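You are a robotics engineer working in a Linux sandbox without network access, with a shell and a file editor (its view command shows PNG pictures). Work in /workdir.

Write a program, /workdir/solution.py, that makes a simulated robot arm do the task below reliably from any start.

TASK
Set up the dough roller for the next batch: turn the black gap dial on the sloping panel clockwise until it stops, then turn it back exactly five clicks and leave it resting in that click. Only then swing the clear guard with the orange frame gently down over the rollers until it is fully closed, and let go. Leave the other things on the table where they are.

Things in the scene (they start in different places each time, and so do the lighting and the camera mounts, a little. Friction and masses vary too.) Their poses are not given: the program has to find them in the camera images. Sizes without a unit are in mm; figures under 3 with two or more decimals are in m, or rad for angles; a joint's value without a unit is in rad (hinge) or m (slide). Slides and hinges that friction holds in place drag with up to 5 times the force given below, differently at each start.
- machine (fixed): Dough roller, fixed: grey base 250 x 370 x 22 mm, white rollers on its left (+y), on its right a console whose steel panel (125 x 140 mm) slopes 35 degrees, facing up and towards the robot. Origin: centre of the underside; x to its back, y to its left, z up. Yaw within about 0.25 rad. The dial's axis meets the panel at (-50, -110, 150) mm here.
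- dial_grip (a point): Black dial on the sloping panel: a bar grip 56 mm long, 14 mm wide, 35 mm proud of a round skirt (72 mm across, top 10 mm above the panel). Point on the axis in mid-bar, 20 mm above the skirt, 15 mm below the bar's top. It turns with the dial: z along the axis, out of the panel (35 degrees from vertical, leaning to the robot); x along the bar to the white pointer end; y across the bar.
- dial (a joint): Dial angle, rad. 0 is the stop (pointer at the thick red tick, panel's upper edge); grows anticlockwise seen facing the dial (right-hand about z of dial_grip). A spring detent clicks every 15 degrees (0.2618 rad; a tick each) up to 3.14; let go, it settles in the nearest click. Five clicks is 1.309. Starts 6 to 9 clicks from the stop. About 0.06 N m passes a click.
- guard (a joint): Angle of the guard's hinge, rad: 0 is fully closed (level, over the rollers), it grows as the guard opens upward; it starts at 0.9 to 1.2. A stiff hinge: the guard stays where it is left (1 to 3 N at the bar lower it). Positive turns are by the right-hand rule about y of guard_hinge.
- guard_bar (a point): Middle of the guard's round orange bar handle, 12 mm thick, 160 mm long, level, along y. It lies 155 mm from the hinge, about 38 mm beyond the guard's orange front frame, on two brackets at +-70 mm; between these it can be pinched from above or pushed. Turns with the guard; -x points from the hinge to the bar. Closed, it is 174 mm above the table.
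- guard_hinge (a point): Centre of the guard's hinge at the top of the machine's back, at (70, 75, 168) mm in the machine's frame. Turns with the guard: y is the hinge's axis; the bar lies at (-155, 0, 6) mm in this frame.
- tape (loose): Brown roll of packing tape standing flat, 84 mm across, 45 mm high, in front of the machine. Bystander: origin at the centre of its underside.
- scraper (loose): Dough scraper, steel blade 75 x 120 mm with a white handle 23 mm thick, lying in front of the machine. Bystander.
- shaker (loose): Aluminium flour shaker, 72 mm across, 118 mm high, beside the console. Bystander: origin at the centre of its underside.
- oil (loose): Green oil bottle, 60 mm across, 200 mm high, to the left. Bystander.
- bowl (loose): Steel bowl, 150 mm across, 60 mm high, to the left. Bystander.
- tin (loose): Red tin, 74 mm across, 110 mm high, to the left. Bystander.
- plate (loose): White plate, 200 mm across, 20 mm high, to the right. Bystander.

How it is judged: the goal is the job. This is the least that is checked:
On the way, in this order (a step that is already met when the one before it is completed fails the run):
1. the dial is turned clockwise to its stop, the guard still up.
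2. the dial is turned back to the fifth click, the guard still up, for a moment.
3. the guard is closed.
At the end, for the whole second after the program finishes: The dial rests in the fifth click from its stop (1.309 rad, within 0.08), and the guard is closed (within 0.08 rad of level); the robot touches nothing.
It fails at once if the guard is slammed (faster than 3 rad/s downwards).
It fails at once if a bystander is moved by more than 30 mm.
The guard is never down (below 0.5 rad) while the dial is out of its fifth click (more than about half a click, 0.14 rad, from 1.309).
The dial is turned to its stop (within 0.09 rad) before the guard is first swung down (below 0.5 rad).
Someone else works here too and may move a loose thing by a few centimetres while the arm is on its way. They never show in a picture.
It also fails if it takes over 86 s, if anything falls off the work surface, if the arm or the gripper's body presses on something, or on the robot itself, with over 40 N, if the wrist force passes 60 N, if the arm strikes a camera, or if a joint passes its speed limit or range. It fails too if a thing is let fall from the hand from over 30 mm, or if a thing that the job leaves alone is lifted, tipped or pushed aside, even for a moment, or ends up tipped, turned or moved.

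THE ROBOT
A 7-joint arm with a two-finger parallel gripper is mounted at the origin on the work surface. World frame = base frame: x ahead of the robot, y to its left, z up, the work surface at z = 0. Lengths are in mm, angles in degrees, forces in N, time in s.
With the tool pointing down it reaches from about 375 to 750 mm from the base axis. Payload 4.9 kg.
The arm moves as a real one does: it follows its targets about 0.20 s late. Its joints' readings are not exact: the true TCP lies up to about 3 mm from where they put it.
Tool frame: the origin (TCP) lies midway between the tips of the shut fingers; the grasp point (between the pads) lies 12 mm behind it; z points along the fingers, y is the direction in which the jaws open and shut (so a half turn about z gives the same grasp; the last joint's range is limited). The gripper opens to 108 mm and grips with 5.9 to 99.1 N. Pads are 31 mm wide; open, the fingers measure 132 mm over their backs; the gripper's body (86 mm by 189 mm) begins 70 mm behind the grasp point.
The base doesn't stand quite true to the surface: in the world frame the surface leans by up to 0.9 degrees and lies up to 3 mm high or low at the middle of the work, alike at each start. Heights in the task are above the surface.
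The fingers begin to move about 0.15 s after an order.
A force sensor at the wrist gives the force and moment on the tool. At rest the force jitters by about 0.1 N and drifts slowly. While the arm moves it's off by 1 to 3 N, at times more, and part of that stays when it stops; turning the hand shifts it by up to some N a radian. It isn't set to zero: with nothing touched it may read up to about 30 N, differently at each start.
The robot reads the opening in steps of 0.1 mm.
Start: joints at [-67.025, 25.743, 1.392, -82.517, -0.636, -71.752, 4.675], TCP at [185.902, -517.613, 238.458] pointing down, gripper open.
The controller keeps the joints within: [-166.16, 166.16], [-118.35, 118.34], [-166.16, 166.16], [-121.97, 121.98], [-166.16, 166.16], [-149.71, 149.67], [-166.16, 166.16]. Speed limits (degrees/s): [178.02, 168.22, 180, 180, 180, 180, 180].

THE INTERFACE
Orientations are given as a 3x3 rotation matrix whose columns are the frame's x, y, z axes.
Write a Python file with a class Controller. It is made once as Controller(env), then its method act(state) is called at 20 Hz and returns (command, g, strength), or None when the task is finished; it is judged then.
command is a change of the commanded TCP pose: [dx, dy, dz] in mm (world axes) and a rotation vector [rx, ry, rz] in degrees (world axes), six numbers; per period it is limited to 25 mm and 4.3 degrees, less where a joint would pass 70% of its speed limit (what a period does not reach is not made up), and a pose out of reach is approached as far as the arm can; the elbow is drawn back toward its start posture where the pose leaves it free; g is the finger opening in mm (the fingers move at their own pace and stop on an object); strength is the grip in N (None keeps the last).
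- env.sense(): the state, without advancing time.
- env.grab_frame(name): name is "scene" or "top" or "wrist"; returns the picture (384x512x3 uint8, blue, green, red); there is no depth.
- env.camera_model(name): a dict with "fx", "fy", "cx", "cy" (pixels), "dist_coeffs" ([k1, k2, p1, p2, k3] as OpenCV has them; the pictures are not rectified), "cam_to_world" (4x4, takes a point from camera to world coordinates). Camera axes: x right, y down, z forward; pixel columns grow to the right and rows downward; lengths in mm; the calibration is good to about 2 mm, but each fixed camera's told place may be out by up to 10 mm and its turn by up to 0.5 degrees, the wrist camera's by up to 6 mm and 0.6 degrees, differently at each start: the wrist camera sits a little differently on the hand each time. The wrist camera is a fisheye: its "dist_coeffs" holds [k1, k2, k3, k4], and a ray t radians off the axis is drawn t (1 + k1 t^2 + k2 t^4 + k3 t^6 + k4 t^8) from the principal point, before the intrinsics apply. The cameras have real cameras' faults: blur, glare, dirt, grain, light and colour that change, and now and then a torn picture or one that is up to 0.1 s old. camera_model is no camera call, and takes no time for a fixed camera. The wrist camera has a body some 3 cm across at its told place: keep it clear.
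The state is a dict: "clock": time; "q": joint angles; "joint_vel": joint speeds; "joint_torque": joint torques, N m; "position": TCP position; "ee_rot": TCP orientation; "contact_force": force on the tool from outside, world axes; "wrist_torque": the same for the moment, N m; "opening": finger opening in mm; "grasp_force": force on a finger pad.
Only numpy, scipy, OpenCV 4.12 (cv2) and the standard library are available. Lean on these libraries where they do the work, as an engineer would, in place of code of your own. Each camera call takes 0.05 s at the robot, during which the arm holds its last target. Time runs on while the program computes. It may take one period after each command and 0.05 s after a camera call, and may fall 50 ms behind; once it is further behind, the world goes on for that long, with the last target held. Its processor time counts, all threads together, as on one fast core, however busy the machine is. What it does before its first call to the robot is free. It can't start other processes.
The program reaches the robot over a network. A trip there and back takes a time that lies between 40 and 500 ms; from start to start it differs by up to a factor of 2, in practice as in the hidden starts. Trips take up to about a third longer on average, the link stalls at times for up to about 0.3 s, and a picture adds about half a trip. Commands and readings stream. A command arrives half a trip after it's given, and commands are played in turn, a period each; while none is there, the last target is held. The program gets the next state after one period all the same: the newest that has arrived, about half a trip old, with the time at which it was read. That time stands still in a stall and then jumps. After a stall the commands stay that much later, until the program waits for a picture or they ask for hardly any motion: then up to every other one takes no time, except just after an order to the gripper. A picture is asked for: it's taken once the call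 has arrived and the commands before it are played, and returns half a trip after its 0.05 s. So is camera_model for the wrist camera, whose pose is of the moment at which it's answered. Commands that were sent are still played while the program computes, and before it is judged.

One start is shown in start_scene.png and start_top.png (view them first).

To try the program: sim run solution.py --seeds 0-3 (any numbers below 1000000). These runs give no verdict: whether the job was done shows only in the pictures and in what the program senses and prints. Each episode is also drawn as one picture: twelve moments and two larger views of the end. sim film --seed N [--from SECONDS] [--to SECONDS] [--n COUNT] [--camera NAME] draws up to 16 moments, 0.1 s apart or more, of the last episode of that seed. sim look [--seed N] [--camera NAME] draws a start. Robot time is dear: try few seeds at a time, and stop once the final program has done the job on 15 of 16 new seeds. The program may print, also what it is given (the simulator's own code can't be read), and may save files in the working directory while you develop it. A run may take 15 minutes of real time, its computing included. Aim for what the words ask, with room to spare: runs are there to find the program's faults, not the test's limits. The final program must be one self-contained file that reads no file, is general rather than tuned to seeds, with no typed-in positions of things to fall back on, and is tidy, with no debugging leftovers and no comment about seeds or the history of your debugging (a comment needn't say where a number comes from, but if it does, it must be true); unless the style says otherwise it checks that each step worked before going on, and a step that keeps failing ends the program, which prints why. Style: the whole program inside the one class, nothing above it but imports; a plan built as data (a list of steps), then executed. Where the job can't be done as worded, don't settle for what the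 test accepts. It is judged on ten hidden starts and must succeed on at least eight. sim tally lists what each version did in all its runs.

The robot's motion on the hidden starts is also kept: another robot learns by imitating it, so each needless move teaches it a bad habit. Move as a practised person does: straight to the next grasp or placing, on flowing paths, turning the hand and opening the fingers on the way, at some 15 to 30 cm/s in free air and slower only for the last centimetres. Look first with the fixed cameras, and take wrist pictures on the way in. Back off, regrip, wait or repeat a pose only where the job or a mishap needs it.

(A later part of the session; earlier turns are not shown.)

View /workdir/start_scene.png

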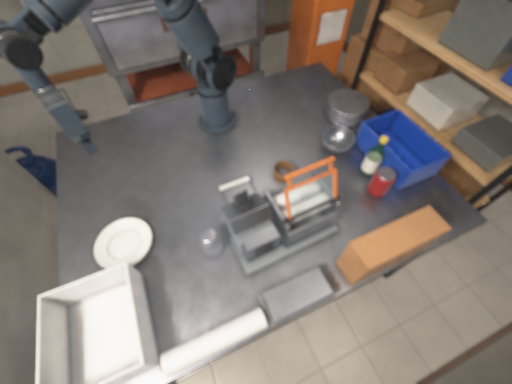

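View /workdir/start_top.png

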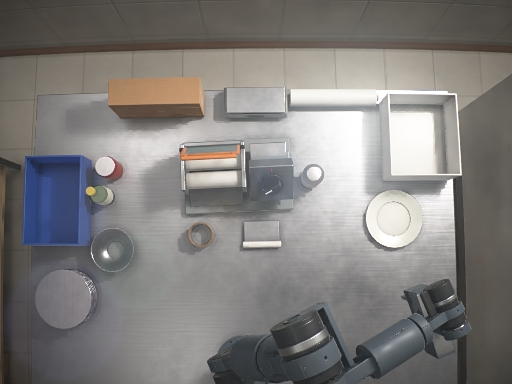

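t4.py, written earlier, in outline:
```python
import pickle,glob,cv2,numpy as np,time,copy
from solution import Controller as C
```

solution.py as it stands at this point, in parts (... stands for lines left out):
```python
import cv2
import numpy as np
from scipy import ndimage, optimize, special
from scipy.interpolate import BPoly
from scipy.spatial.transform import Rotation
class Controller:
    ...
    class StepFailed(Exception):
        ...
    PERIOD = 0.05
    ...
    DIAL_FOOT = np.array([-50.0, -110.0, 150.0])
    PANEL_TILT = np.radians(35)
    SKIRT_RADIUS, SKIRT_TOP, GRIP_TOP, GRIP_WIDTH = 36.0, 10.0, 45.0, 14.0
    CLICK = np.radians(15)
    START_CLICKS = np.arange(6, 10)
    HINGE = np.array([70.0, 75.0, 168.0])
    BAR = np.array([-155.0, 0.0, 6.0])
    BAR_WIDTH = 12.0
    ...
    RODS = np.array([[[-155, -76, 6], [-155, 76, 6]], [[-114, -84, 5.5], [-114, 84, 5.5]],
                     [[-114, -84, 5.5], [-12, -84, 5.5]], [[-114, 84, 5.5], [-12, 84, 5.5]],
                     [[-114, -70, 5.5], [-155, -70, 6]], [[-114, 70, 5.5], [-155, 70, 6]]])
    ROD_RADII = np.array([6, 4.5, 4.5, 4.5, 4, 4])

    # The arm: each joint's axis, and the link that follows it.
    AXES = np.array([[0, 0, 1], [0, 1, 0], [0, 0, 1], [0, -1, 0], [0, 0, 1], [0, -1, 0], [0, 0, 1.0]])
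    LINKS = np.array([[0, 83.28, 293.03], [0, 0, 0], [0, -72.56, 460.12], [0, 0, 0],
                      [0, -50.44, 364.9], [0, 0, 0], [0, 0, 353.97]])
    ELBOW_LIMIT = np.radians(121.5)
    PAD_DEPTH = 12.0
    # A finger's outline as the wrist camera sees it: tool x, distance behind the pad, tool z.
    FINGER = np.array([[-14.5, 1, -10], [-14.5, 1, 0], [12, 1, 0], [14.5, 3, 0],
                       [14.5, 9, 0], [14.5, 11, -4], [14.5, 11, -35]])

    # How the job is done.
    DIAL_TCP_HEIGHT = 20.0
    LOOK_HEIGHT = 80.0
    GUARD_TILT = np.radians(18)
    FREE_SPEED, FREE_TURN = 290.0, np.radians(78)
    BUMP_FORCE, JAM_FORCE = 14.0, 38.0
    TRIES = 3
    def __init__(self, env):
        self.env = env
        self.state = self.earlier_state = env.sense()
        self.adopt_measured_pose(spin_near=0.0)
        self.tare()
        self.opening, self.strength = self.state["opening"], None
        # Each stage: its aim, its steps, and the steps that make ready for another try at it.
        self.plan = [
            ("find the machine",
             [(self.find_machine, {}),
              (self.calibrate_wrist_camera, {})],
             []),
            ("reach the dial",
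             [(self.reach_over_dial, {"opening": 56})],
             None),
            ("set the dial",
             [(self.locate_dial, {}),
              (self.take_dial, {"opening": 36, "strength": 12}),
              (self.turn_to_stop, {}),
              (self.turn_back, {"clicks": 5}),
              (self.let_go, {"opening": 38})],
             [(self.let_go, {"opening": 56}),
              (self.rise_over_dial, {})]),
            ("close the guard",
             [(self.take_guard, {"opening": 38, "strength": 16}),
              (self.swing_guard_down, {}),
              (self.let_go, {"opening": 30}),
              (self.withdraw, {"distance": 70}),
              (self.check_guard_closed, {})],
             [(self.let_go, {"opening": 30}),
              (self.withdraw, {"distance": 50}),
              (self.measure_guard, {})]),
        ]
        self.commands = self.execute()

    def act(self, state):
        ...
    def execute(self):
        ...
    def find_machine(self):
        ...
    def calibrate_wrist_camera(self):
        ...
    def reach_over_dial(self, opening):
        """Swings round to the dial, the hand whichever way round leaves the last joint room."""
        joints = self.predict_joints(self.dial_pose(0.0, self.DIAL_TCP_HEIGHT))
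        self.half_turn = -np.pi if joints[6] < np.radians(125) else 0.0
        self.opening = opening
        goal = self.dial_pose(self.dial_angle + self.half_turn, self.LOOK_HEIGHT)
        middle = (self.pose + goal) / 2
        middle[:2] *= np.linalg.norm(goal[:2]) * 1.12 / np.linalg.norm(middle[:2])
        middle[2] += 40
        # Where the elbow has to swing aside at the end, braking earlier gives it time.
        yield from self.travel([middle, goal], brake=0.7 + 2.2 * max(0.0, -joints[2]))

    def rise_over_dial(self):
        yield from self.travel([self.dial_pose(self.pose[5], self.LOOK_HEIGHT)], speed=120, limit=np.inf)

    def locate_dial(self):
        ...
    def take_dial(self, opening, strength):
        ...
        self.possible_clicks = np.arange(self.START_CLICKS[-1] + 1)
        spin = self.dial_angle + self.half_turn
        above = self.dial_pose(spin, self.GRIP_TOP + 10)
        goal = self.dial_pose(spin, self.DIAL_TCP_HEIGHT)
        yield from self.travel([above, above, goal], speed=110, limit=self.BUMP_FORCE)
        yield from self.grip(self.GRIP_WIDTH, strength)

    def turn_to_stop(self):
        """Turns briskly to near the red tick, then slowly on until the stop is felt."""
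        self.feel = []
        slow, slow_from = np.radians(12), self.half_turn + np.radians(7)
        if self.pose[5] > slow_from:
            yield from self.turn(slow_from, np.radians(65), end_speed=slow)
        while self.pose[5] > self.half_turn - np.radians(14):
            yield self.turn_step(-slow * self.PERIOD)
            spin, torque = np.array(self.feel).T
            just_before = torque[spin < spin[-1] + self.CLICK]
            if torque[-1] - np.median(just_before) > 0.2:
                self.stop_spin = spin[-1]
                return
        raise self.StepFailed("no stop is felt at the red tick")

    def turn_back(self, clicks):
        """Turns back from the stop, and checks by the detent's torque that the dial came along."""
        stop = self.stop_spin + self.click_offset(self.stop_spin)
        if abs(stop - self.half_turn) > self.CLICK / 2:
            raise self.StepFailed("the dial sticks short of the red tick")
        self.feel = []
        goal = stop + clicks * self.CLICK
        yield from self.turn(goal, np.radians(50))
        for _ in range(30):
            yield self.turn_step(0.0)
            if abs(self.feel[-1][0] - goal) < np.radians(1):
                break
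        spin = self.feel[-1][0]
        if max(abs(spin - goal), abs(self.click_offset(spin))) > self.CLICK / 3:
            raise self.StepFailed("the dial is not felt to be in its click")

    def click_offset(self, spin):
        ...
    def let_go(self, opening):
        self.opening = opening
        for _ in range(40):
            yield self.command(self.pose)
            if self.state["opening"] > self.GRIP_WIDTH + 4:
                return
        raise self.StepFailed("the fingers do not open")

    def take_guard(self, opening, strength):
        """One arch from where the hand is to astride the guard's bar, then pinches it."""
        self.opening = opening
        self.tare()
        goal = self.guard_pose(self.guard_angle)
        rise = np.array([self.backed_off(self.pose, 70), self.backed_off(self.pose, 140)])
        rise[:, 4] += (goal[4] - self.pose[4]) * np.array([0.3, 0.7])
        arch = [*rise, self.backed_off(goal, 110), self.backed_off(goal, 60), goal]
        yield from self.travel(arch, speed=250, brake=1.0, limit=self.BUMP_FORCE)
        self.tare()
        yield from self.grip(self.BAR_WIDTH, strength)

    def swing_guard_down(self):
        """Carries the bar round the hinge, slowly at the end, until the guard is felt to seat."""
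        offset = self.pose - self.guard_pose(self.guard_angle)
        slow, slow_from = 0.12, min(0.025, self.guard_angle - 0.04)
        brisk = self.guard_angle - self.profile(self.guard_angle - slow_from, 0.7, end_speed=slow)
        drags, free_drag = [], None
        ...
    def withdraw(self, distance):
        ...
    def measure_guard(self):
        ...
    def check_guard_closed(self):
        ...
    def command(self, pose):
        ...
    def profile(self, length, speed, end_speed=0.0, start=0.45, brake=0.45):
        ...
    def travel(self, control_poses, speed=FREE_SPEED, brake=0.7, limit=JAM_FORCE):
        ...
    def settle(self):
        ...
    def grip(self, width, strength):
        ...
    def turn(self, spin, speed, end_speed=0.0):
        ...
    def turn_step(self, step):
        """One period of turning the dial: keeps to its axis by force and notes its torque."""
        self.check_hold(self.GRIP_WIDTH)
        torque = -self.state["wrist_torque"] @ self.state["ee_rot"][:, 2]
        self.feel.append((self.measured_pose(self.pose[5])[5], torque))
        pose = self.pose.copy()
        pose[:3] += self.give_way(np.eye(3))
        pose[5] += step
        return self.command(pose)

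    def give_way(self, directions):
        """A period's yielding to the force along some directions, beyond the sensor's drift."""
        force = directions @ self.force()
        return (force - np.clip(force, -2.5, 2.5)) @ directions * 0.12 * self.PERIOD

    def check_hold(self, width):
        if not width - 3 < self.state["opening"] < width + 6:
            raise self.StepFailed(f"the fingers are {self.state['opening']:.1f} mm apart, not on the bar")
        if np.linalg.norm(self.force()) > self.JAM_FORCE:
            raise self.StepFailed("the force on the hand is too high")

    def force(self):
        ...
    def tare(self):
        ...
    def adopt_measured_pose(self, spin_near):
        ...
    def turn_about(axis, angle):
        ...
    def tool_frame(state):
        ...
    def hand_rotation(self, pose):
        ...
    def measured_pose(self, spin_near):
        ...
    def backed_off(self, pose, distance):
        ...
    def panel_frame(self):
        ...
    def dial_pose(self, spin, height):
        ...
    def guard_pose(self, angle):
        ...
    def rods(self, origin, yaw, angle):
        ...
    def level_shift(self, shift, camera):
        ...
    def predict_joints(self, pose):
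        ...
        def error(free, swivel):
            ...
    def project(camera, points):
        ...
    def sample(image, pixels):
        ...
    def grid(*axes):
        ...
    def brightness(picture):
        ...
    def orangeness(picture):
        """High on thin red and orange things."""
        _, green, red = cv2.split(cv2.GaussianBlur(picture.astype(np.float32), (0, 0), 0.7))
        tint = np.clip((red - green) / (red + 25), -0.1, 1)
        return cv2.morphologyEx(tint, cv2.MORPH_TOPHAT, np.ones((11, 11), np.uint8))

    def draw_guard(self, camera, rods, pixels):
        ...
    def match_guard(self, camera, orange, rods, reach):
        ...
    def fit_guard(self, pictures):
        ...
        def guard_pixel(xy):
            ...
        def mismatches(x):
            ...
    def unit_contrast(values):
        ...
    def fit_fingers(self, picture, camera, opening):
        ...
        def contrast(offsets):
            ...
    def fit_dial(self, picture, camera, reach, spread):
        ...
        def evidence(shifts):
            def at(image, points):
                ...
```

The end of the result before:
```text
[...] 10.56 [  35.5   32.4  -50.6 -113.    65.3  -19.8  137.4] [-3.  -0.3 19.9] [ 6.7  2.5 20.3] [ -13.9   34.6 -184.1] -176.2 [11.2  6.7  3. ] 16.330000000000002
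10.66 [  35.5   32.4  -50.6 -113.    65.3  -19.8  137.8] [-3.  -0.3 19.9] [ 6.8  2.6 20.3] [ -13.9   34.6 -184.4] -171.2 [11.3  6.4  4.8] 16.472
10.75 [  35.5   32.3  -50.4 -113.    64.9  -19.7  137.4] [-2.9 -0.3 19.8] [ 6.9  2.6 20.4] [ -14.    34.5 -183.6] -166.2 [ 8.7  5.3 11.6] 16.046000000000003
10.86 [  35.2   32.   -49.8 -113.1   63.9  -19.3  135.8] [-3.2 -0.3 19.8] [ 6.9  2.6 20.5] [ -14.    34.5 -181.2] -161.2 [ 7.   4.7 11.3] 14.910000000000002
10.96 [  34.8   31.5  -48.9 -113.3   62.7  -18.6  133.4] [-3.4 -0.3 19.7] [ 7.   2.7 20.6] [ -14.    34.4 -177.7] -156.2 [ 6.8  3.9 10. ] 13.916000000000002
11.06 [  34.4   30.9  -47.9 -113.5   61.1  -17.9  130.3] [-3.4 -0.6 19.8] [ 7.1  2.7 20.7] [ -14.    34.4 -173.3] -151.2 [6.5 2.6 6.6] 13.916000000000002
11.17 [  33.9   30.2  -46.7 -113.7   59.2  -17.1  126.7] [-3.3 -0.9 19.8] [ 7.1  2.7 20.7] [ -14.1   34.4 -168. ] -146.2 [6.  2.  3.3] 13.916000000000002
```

```bash
cd /workdir; python3 - <<'E'
s=open('solution.py').read()
def rep(a,b):
    global s
    assert s.count(a)==1,a;s=s.replace(a,b)
rep("joints[6] < np.radians(125)","joints[6] < 0")
rep('''        return (force - np.clip(force, -2.5, 2.5)) @ directions * 0.12 * self.PERIOD
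''','''        stiffness = (directions @ self.rotation) ** 2 @ self.STIFFNESS
        return ((force - np.clip(force, -2.5, 2.5)) / stiffness) @ directions * 1.4 * self.PERIOD
''')
rep("self.give_way(np.eye(3))","self.give_way(self.rotation.T)")
rep("    PAD_DEPTH = 12.0\n","    STIFFNESS = np.array([3.0, 3.0, 13.0])  # N/mm along the tool's axes, roughly\n    PAD_DEPTH = 12.0\n")
rep("< width + 6:","< width + 8:")
rep('"strength": 12','"strength": 14')
rep('''            if torque[-1] - np.median(just_before) > 0.2:
''','''            if spin[-1] < slow_from and torque[-1] - np.median(just_before) > 0.16:
''')
rep("the dial sticks short of the red tick","the stop is felt away from the red tick")
open('solution.py','w').write(s)
E
python3 - <<'E'
import pickle,cv2,glob,numpy as np
d=pickle.load(open('data/r_42588_18435.pkl','rb'));print([p[0] for p in d['pics']])
o=[]
for f in sorted(glob.glob('data/r_*')):
    e=pickle.load(open(f,'rb'));w=[p[1] for p in e['pics'] if p[0]=='wrist'];o.append(cv2.resize(w[1][145:245,195:295],None,fx=2.5,fy=2.5,interpolation=cv2.INTER_CUBIC))
o=(o+[o[0]*0]*12)[:12]
cv2.imwrite('z.png',cv2.hconcat([cv2.resize(d['pics'][0][1],(1000,750)),cv2.vconcat([cv2.hconcat(o[i:i+4]) for i in(0,4,8)])]))
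E
```

View /workdir/z.png

```text
['top', 'scene', 'wrist', 'wrist', 'scene', 'top', 'wrist']
```

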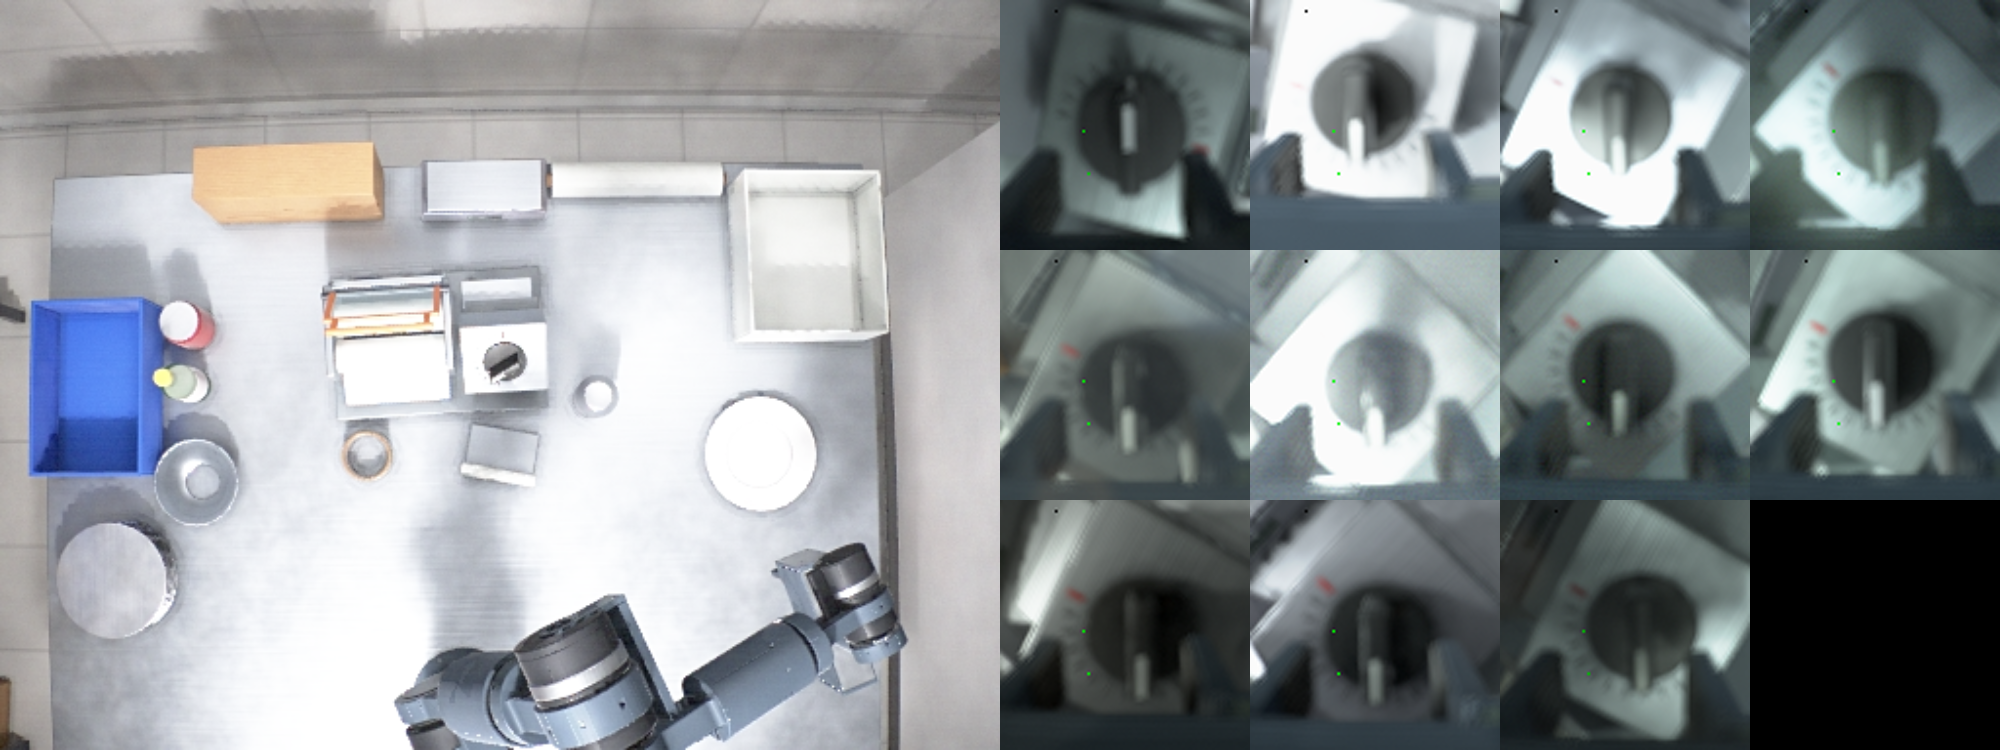

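```bash
cd /workdir; cat > t10.py <<'E'
from t4 import *
P0=[pickle.load(open(f,'rb')) for f in sorted(glob.glob('data/p0_*'))]
base=None
for w in (0,.25,.5):
    def o(picture):
        b,g,r=cv2.split(cv2.GaussianBlur(picture.astype(np.float32),(0,0),0.7))
        return cv2.morphologyEx(np.clip((r-g*(1-w)-b*w)/(r+25),-.1,1),cv2.MORPH_TOPHAT,np.ones((11,11),np.uint8))
    C.orangeness=staticmethod(o)
    for gain in (1,1.7):
      R=[]
      for d in P0:
        d=dict(d,top=(d['top']*float(gain)).clip(0,255).astype(np.uint8))
        try: c,m=mk(d);R.append([*c.origin[:2],c.yaw,c.guard_angle,*m])
        except Exception as e: print('exc',repr(e)[:80]);R.append([0]*6)
      R=np.array(R);base=R if base is None else base;print(w,gain,np.sort(R[:,4])[:4],np.sort(R[:,5])[:3],'dev',np.sort(abs(R-base),0)[-2:,:4].round(3).tolist())
E
OMP_NUM_THREADS=1 python3 t10.py
```

```text
0 1 [0.64 0.92 0.92 0.93] [0.58 0.78 0.78] dev [[0.0, 0.0, 0.0, 0.0], [0.0, 0.0, 0.0, 0.0]]
0 1.7 [0.23 0.28 0.32 0.59] [0.1  0.15 0.58] dev [[10.667, 268.759, 0.029, 0.086], [28.2, 348.809, 0.236, 0.198]]
0.25 1 [0.69 0.93 0.93 0.94] [0.6  0.78 0.79] dev [[1.23, 0.715, 0.001, 0.005], [1.31, 0.787, 0.001, 0.006]]
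0.25 1.7 [0.29 0.54 0.64 0.7 ] [0.24 0.6  0.78] dev [[4.371, 5.454, 0.009, 0.054], [199.786, 103.693, 0.252, 0.204]]
0.5 1 [0.72 0.93 0.93 0.93] [0.62 0.78 0.8 ] dev [[2.132, 1.152, 0.001, 0.009], [2.283, 1.502, 0.002, 0.01]]
0.5 1.7 [0.29 0.64 0.67 0.72] [0.26 0.62 0.78] dev [[3.603, 5.598, 0.007, 0.043], [198.749, 104.834, 0.252, 0.189]]
```

```bash
cd /workdir; python3 - <<'E'
s=open('solution.py').read()
def rep(a,b):
    global s
    assert s.count(a)==1,a;s=s.replace(a,b)
rep("_, green, red = cv2.split","blue, green, red = cv2.split")
rep("(red - green) / (red + 25)","(red - (green + blue) / 2) / (red + 25)")
rep('''        yield from self.travel([self.dial_pose(self.pose[5], self.LOOK_HEIGHT)], speed=120, limit=np.inf)
''','''        """Lifts off the dial to look again, from another side in case glare spoilt the view."""
        spin = self.pose[5]
        aside = np.copysign(np.radians(40), self.half_turn + np.pi / 2 - spin)
        clear = self.dial_pose(spin, self.LOOK_HEIGHT)
        yield from self.travel([clear, clear, self.dial_pose(spin + aside, self.LOOK_HEIGHT)],
                               speed=120, limit=np.inf)
''')
open('solution.py','w').write(s)
E
OMP_NUM_THREADS=1 python3 - <<'E'
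from t4 import *
for f in sorted(glob.glob('data/r_*')):
    e=pickle.load(open(f,'rb'));P=e['pics'];M=dict(e['models']);d=dict(top=P[0][1],scene=P[1][1],top_m=M['top'],scene_m=M['scene']);c,m=mk(d);g=c.guard_angle;r=[]
    for p in [p for p in P if p[0]=='scene']:
        c.env=type('E',(),{'grab_frame':staticmethod(lambda n:p[1])});c.measure_guard();r.append(c.guard_angle)
    c.possible_clicks=np.arange(13);x=c.fit_dial([p for p in P if p[0]=='top'][-1][1],c.cameras['top'],6,4.5)
    print(round(g,2),np.array(r),'final click from top',round(x[1]/c.CLICK))
E
python3 mkdev.py; cp dev.py fault.py; cat >> fault.py <<'E'
    n1=n2=n3=0
    def turn_back(s,clicks):
        s.n1+=1
        if s.n1==1:
            yield from s.turn(s.half_turn+3*s.CLICK,1.0)
            raise s.StepFailed('injected')
        yield from super().turn_back(clicks)
    def check_hold(s,w):
        super().check_hold(w)
        if w==s.BAR_WIDTH:
            s.n2+=1
            if s.n2==25: raise s.StepFailed('injected')
E
sim run fault.py --seeds 11; sim run dev.py --seeds 11 | tee o11.txt; python3 show.py 1 > /dev/null
```

View /workdir/z.png

```text
1.1 [1.1  0.02] final click from top 5
1.16 [1.16 0.01] final click from top 5
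0.96 [0.96 0.01] final click from top 5
0.92 [0.92 0.02] final click from top 5
1.05 [ 1.05 -0.01] final click from top 5
1.15 [ 1.15 -0.04] final click from top 5
1.03 [1.04 0.02] final click from top 5
1.22 [ 1.22 -0.01] final click from top 5
0.97 [ 0.96 -0.01] final click from top 4
0.96 [ 0.96 -0.  ] final click from top 5
1.01 [1.01 0.01] final click from top 5
seed 11: ran (34.87 s, 0.21 s of it while the program computed)
  peaks (forces smoothed over 0.04 s; joint_speed as a share of its limit): {'wrist_N': 28.47, 'joint_speed': 0.49}
  printed:
    guard [608.  15.   0.] -0.238 1.028 [0.97 0.94]
    dial [ 1.6 -1.2] 9 0.96
    fingers [ 5.3 -2.3 -0.8] 1.0
    dial [12.  -1.6] 9 0.96
    Try 1 to set the dial failed: injected.
    dial [-0.8 -0.8] 3 0.96
    click at 0.6 offs 1.4
    click at 76.3 offs -1.2
    Try 1 to close the guard failed: injected.
    guard seen 0.40
    seat: TCP z over nominal -2.4 strength 10.7
    guard seen 0.02
    Done: the dial rests in its fifth click and the guard is closed.
    half -3.1 q7 5.0 141.0 q4 -121.7 q3 -53.0 data/r_40315_18632.pkl
seed 11 drawn, picture: /workdir/pics/film_49_11.png
1 run
seed 11: ran (22.86 s, 0.14 s of it while the program computed)
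  peaks (forces smoothed over 0.04 s; joint_speed as a share of its limit): {'wrist_N': 29.67, 'joint_speed': 0.49}
  printed:
    guard [608.  15.   0.] -0.238 1.028 [0.97 0.94]
    dial [ 1.6 -1.2] 9 0.96
    fingers [ 5.3 -2.3 -0.8] 1.0
    dial [12.  -1.6] 9 0.94
    click at 0.8 offs 0.8
    click at 76.0 offs 0.4
    seat: TCP z over nominal -4.6 strength 9.5
    guard seen 0.02
    Done: the dial rests in its fifth click and the guard is closed.
    half -3.1 q7 5.0 141.0 q4 -121.7 q3 -51.0 data/r_40315_18632.pkl
seed 11 drawn, picture: /workdir/pics/film_50_11.png
1 run
```

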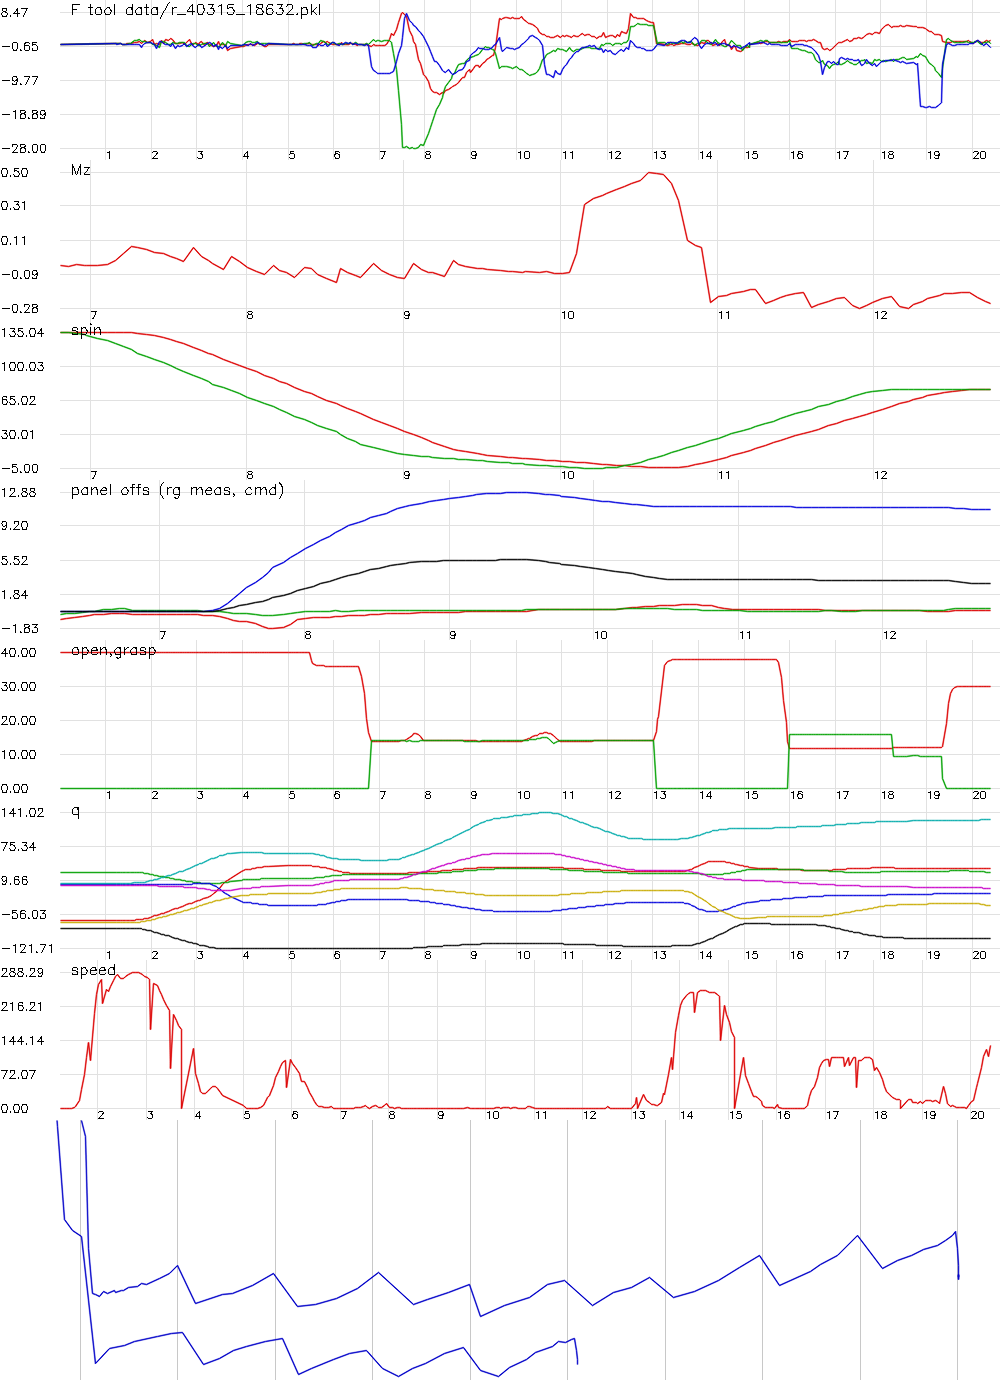

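```bash
cd /workdir; cat > audit.py <<'E'
from t4 import *
import sys,os
fs=sorted(glob.glob('data/r_*'),key=os.path.getmtime)[-int(sys.argv[1]):];o=[]
for f in fs:
    e=pickle.load(open(f,'rb'));c=C.__new__(C);c.__dict__.update(e);L=e['log'];mk_={m[0]:m[1] for m in e['marks']}
    i=mk_['take_guard'];j=mk_['swing_guard_down']-1;k=mk_['turn_to_stop']-1
    s=e['pics'][-1][2];cam=dict(c.wrist_camera,cam_to_world=c.tool_frame(s)@c.wrist_camera['cam_to_world']);c.possible_clicks=np.arange(13)
    r=c.fit_dial(e['pics'][-1][1],cam,10,3) if c.half_turn else None
    foot,ax=c.panel_frame();g=np.mgrid[65:-65:-.5,65:-65:-.5];im,cm=(e['pics'][-1][1],cam) if c.half_turn else (e['pics'][-2][1],c.cameras['top'])
    if not c.half_turn: foot=foot-c.origin+c.seen_origin
    P=foot+np.dstack([g[0],g[1],g[0]*0+45])@ax.T;v=cv2.remap(im,c.project(cm,P).astype(np.float32),None,cv2.INTER_CUBIC);v=cv2.normalize(v,None,0,255,cv2.NORM_MINMAX)
    for a,col in((60,(0,0,255)),(75,(0,255,0)),(90,(0,0,255))): u=np.array([-np.sin(np.radians(a)),-np.cos(np.radians(a))]);cv2.line(v,tuple((130+u*80).astype(int).tolist()),tuple((130+u*125).astype(int).tolist()),col)
    cv2.putText(v,f[7:12],(3,15),0,.5,(0,255,255));o.append(v)
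    print(f,'drift dial',L[k][0]['position']-L[k][1][:3],'after',L[i-1][0]['position']-L[i-1][1][:3],'guard',L[j][0]['position']-L[j][1][:3],'click',r and (round(r[1]/c.CLICK),r[0]))
while len(o)%6:o.append(o[0]*0)
cv2.imwrite('z.png',cv2.vconcat([cv2.hconcat(o[i:i+6]) for i in range(0,len(o),6)]))
E
python3 audit.py 20
```

View /workdir/z.png

```text
data/r_39176_18271.pkl drift dial [0.21 0.41 0.46] after [0.41 0.15 0.43] guard [-0.27  0.1   0.02] click (5, array([0. , 3.6]))
data/r_39311_18331.pkl drift dial [0.22 0.41 0.44] after [0.21 0.3  0.5 ] guard [-0.73  0.07 -0.11] click (5, array([-1.2,  2.8]))
data/r_42167_18651.pkl drift dial [0.2  0.58 0.43] after [ 0.35  0.53 -0.03] guard [-0.03  0.15  0.38] click (5, array([0.4, 3.6]))
data/r_41798_18595.pkl drift dial [0.7  0.46 0.63] after [1.53 0.09 0.64] guard [0.38 0.41 0.15] click (5, array([-0.4,  3.6]))
data/r_42588_18435.pkl drift dial [-0.06  0.25  0.37] after [-0.09  0.14 -0.49] guard [-1.65  0.05 -0.66] click (5, array([-1.2,  2.8]))
data/r_38693_18566.pkl drift dial [0.12 0.63 0.1 ] after [ 0.57 -0.01 -0.54] guard [ 0.03  0.47 -0.44] click (5, array([-0.4,  5.6]))
data/r_37780_18284.pkl drift dial [0.47 0.05 0.43] after [-0.03  0.44 -0.54] guard [ 0.11  0.22 -0.25] click None
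data/r_39743_18486.pkl drift dial [0.54 0.41 0.48] after [ 0.3   0.67 -0.37] guard [-0.27  0.58 -0.39] click (5, array([-1.2,  7.6]))
data/r_39057_18491.pkl drift dial [0.6  0.4  0.77] after [0.61 0.06 0.8 ] guard [-0.97  0.65  0.01] click (5, array([-1.6,  4.4]))
data/r_42017_18708.pkl drift dial [-0.25  0.4   0.01] after [0.78 0.8  0.22] guard [-0.16  0.42  0.17] click (5, array([-0.4,  3.6]))
data/r_40315_18632.pkl drift dial [-0.18  0.41 -0.06] after [-8.28 -0.46 -6.65] guard [-1.14  0.08 -0.86] click (5, array([0.4, 3.6]))
```

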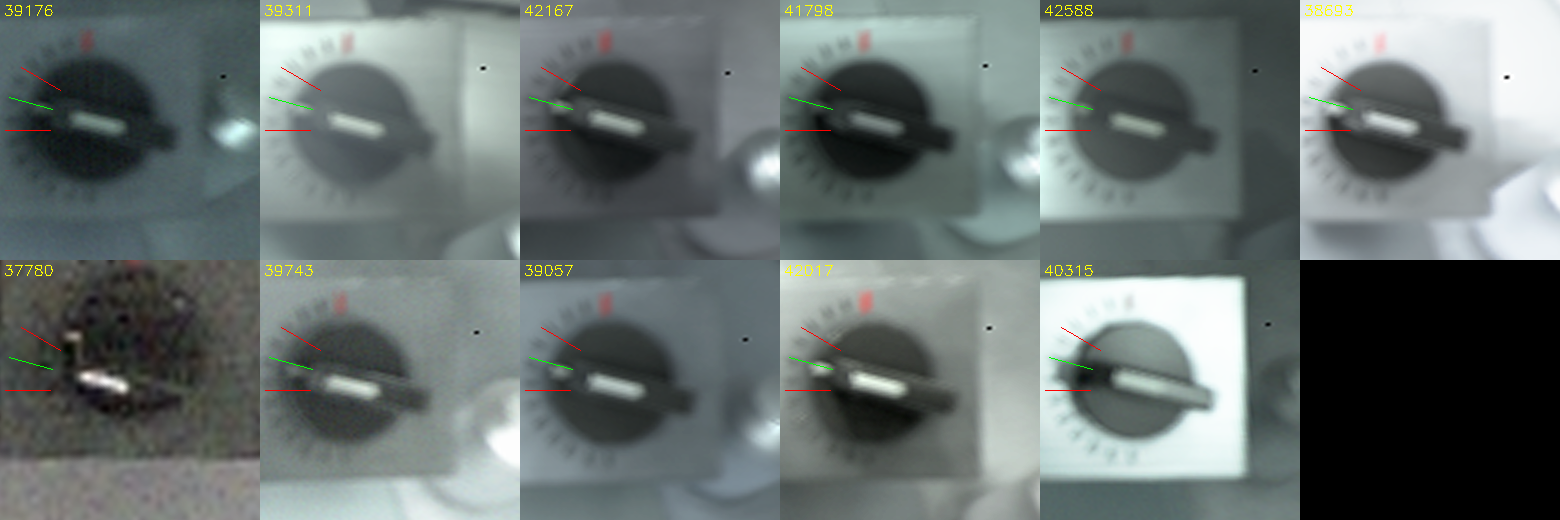

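```bash
cd /workdir; python3 - <<'E'
from t4 import *
e=pickle.load(open('data/r_40315_18632.pkl','rb'));c=C.__new__(C);c.__dict__.update(e);L=e['log'];m=[x[1] for x in e['marks']];foot,ax=c.panel_frame()
PC=np.array([l[1][:3] for l in L]);PC=np.linspace(PC[:-1],PC[1:],10).transpose(1,0,2).reshape(-1,3)
for i in range(m[7]-8,m[9]+2,2):
    s=L[i][0];W=PC[max(i-14,0)*10:i*10];d=s['position']-W;c.state=s
    print('%.2f'%s['clock'],s['q'].round(1),(s['position']-foot)@ax,(L[i][1][:3]-foot)@ax,d[np.linalg.norm(d,axis=1).argmin()],np.degrees(c.measured_pose(L[i][1][5])-L[i][1])[3:],(s['contact_force']-L[i][2]).round(1))
E
```

```text
12.25 [  28.1   24.6  -34.8 -116.7   34.1  -10.7   96.2] [ 0.06  0.13 19.97] [11.28  3.4  20.85] [-9.21 -1.12 -7.15] [ -0.31  -0.87 -10.66] [-2.3 -1.3  0.8]
12.34 [  27.7   24.3  -34.1 -117.    32.4  -10.4   93.8] [ 0.04  0.15 19.98] [11.27  3.36 20.85] [-9.21 -1.07 -7.15] [-0.31 -0.87 -6.63] [-2.9 -2.2  0.8]
12.45 [  27.4   24.1  -33.5 -117.2   30.9  -10.1   91.6] [ 0.05  0.19 19.98] [11.26  3.32 20.85] [-9.18 -0.99 -7.14] [-0.31 -0.88 -3.09] [-3.7 -2.9 -0. ]
12.56 [  27.2   24.   -33.2 -117.3   30.   -10.1   90.5] [ 0.12  0.34 19.99] [11.09  3.12 20.85] [-8.91 -0.69 -6.99] [-0.26 -0.95 -1.13] [-6.4 -4.4 -3.6]
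12.66 [  27.1   23.9  -33.1 -117.3   29.7  -10.    90. ] [ 0.12  0.33 19.98] [11.01  3.02 20.85] [-8.82 -0.62 -6.96] [-0.26 -0.97 -0.37] [-7.4 -3.7 -3.1]
12.74 [  27.1   23.9  -33.1 -117.3   29.6  -10.    89.9] [ 0.12  0.33 19.98] [11.01  3.02 20.85] [-8.82 -0.62 -6.96] [-0.27 -0.97 -0.11] [-7.2 -3.8 -2.8]
12.85 [  27.1   23.9  -33.  -117.4   29.6  -10.    89.8] [ 0.11  0.33 19.98] [11.01  3.02 20.85] [-8.83 -0.63 -6.96] [-0.26 -0.96  0.02] [-7.4 -3.3 -2.4]
12.96 [  27.1   23.9  -33.  -117.4   29.5  -10.    89.7] [ 0.11  0.32 19.98] [11.01  3.02 20.85] [-8.83 -0.64 -6.97] [-0.25 -0.95  0.06] [-7.  -2.9 -2.1]
13.07 [  27.    23.9  -32.9 -117.4   29.5   -9.9   89.7] [ 0.7   0.62 19.95] [11.01  3.02 20.85] [-8.28 -0.46 -6.65] [-0.21 -0.86  0.08] [-1.1  0.5 -0.5]
13.11 [  27.    23.8  -32.9 -117.3   29.5   -9.8   89.7] [ 1.78  1.02 19.96] [11.01  3.02 21.48] [-7.33 -0.28 -6.02] [-0.16 -0.7   0.07] [-0.3  0.1 -0.1]
13.25 [  27.    23.8  -32.9 -117.    29.5   -9.8   89.7] [ 5.78  2.23 20.29] [11.02  3.03 25.87] [-4.04  0.17 -3.46] [ 0.03 -0.03 -0.03] [-0.3  0.2  0.1]
13.37 [  27.    23.8  -32.9 -116.9   29.5   -9.8   89.7] [ 7.44  2.65 20.47] [11.14  3.18 36.61] [-2.72  0.28 -2.36] [ 0.11  0.92 -0.08] [ 0.1  0.2 -0.5]
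13.45 [  27.    23.8  -32.9 -116.8   29.5   -9.8   89.7] [ 8.11  2.83 20.53] [12.09  4.42 54.17] [-2.18  0.33 -1.92] [ 0.13  2.37 -0.18] [ 0.2  0.5 -0.4]
13.53 [  27.1   23.8  -32.9 -116.8   29.5   -9.8   89.7] [ 8.72  2.93 20.62] [15.69  9.1  76.25] [-1.72  0.32 -1.51] [ 0.15  4.3  -0.52] [ 0.1  0.1 -0.4]
13.66 [  27.6   23.7  -33.6 -116.6   29.2  -10.4   90.1] [ 8.79  2.72 22.93] [23.13 18.85 97.87] [-1.8   0.13 -1.33] [ 0.14  6.08 -1.28] [ 0.4 -0.3 -0.9]
13.76 [  29.3   23.5  -35.5 -116.1   28.5  -12.2   91. ] [ 8.71  2.47 29.54] [ 33.56  32.65 115.84] [-2.09 -0.1  -1.19] [ 0.1   7.35 -2.29] [-0.   0.3 -0.7]
13.83 [  31.5   23.2  -37.9 -115.3   27.5  -14.4   92.3] [ 8.91  2.85 38.23] [ 45.83  49.08 130.08] [-1.83  0.01 -1.44] [ 0.12  8.25 -3.49] [-0.1 -0.1 -1.1]
13.97 [  37.    22.5  -43.6 -113.    24.7  -20.6   95.8] [11.72  6.42 61.32] [ 59.14  67.17 141.02] [-0.81  1.06 -0.74] [ 0.27  7.78 -4.7 ] [ 0.8  0.2 -1.1]
14.05 [  40.6   22.1  -47.1 -110.8   22.4  -25.4   98.4] [16.33 12.11 78.44] [ 73.01  86.35 149.01] [ 0.58  1.98 -0.29] [ 0.45  7.62 -5.84] [-1.4  0.   0.4]
14.16 [  44.4   21.7  -50.1 -107.1   19.5  -31.9  101.7] [25.41 24.09 99.74] [ 87.1  106.33 154.15] [ 1.94  1.95 -1.86] [ 0.72  6.83 -6.66] [-1.  -0.7 -0.6]
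14.27 [  46.5   21.5  -51.  -103.    16.9  -38.1  104.5] [ 36.96  39.91 117.82] [101.07 126.91 156.09] [ 1.98  2.43 -1.77] [ 0.89  6.01 -7.15] [ 0.1 -0.1 -0.4]
14.36 [ 47.   21.5 -50.5 -99.2  15.  -42.9 106.4] [ 48.46  54.44 130.57] [114.04 147.29 153.87] [ 1.28  1.14 -1.89] [ 0.9   5.53 -7.6 ] [-0.9  0.5 -0.8]
14.46 [ 46.6  21.8 -48.9 -94.9  13.5 -47.8 107.8] [ 61.93  72.36 141.67] [124.16 165.58 145.94] [ 0.72  0.83 -1.2 ] [ 0.96  4.9  -7.69] [-0.1  0.4  0.2]
14.56 [ 45.4  22.5 -46.7 -90.5  12.4 -52.3 108.8] [ 75.74  91.46 149.53] [128.62 178.16 131.81] [ 0.29  0.66 -0.88] [ 0.88  4.12 -7.14] [ 0.2 -1.4  0.1]
14.66 [ 43.7  23.6 -44.  -86.   11.7 -56.4 109.3] [ 89.78 111.16 154.27] [127.61 183.31 116.59] [-0.01  0.29 -0.67] [ 0.74  3.18 -5.94] [-0.1  0.2  0.2]
14.76 [ 41.7  25.  -41.2 -81.5  11.2 -59.9 109.7] [103.47 131.27 155.4 ] [124.95 184.69 104.63] [-0.26 -0.16 -0.72] [ 0.62  2.27 -4.45] [-0.3  0.8  0.1]
14.82 [ 40.3  26.1 -39.2 -78.7  10.9 -61.8 109.8] [111.79 144.38 153.56] [122.64 184.96  96.46] [ 0.47  0.35 -0.81] [ 0.56  1.72 -3.45] [0.6 1.5 0.8]
14.96 [ 37.7  28.5 -35.6 -74.5  10.5 -64.  109.8] [123.53 166.74 142.04] [121.19 185.    91.62] [-0.64 -1.15 -2.38] [ 0.45  0.86 -1.72] [1.7 1.2 1.6]
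15.06 [ 36.2  30.  -33.5 -73.1  10.2 -64.1 109.9] [125.69 176.74 128.41] [120.51 185.    89.4 ] [-2.48 -1.99 -2.3 ] [ 0.21  0.34 -0.75] [0.6 0.7 0.3]
15.11 [ 35.5  30.5 -32.6 -72.9  10.  -63.8 109.9] [125.26 179.53 121.49] [120.33 185.    88.82] [-2.98 -1.9  -1.7 ] [ 0.08  0.15 -0.42] [1.2 0.4 0. ]
15.11 [ 35.5  30.5 -32.6 -72.9  10.  -63.8 109.9] [125.26 179.53 121.49] [120.33 185.    88.81] [-2.98 -1.9  -1.7 ] [ 0.08  0.15 -0.42] [0. 0. 0.]
15.35 [ 33.5  31.6 -29.5 -73.7   9.  -61.6 110.4] [121.34 184.1   97.78] [120.33 185.    88.81] [-1.71 -0.45 -0.46] [ 0.13 -0.06 -0.15] [-0.9 -0.  -0.6]
15.46 [ 32.9  31.6 -28.6 -74.1   8.6 -61.  110.7] [120.02 184.63  93.12] [120.33 185.    88.81] [-1.5  -0.01 -0.57] [ 0.28 -0.09 -0.26] [-1.1 -0.5 -0.4]
15.55 [ 32.6  31.6 -28.1 -74.3   8.2 -60.7 110.9] [119.6  184.49  90.84] [120.33 185.    88.81] [-1.29 -0.21 -0.48] [ 0.11 -0.08 -0.09] [-0.6 -0.3 -0.3]
15.67 [ 32.2  31.5 -27.3 -74.6   7.6 -60.4 111.3] [118.73 184.73  88.98] [120.33 185.    88.81] [-1.43  0.07 -0.78] [ 0.01 -0.13  0.02] [-0.5 -0.2 -0. ]
15.75 [ 31.9  31.3 -26.6 -74.8   7.2 -60.3 111.6] [118.65 184.94  88.68] [120.33 185.    88.81] [-1.29  0.25 -1.07] [ 0.11 -0.13 -0.06] [-0.5 -0.5  0.1]
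15.86 [ 31.4  30.9 -25.8 -75.    6.5 -60.3 112. ] [118.86 184.88  88.74] [120.33 185.    88.81] [-1.16  0.16 -0.9 ] [ 0.19 -0.1  -0.15] [-0.6 -0.6  0.3]
15.95 [ 31.1  30.7 -25.1 -75.1   6.  -60.2 112.3] [118.92 184.81  88.75] [120.33 185.    88.81] [-1.14  0.08 -0.86] [ 0.21 -0.1  -0.18] [-0.6 -0.6  0.1]
16.02 [ 30.8  30.5 -24.6 -75.2   5.6 -60.1 112.6] [119.21 184.8   88.62] [119.93 185.    88.85] [-0.49 -0.09 -0.6 ] [ 0.22 -0.05 -0.15] [ 0.7 -0.8  1.1]
```

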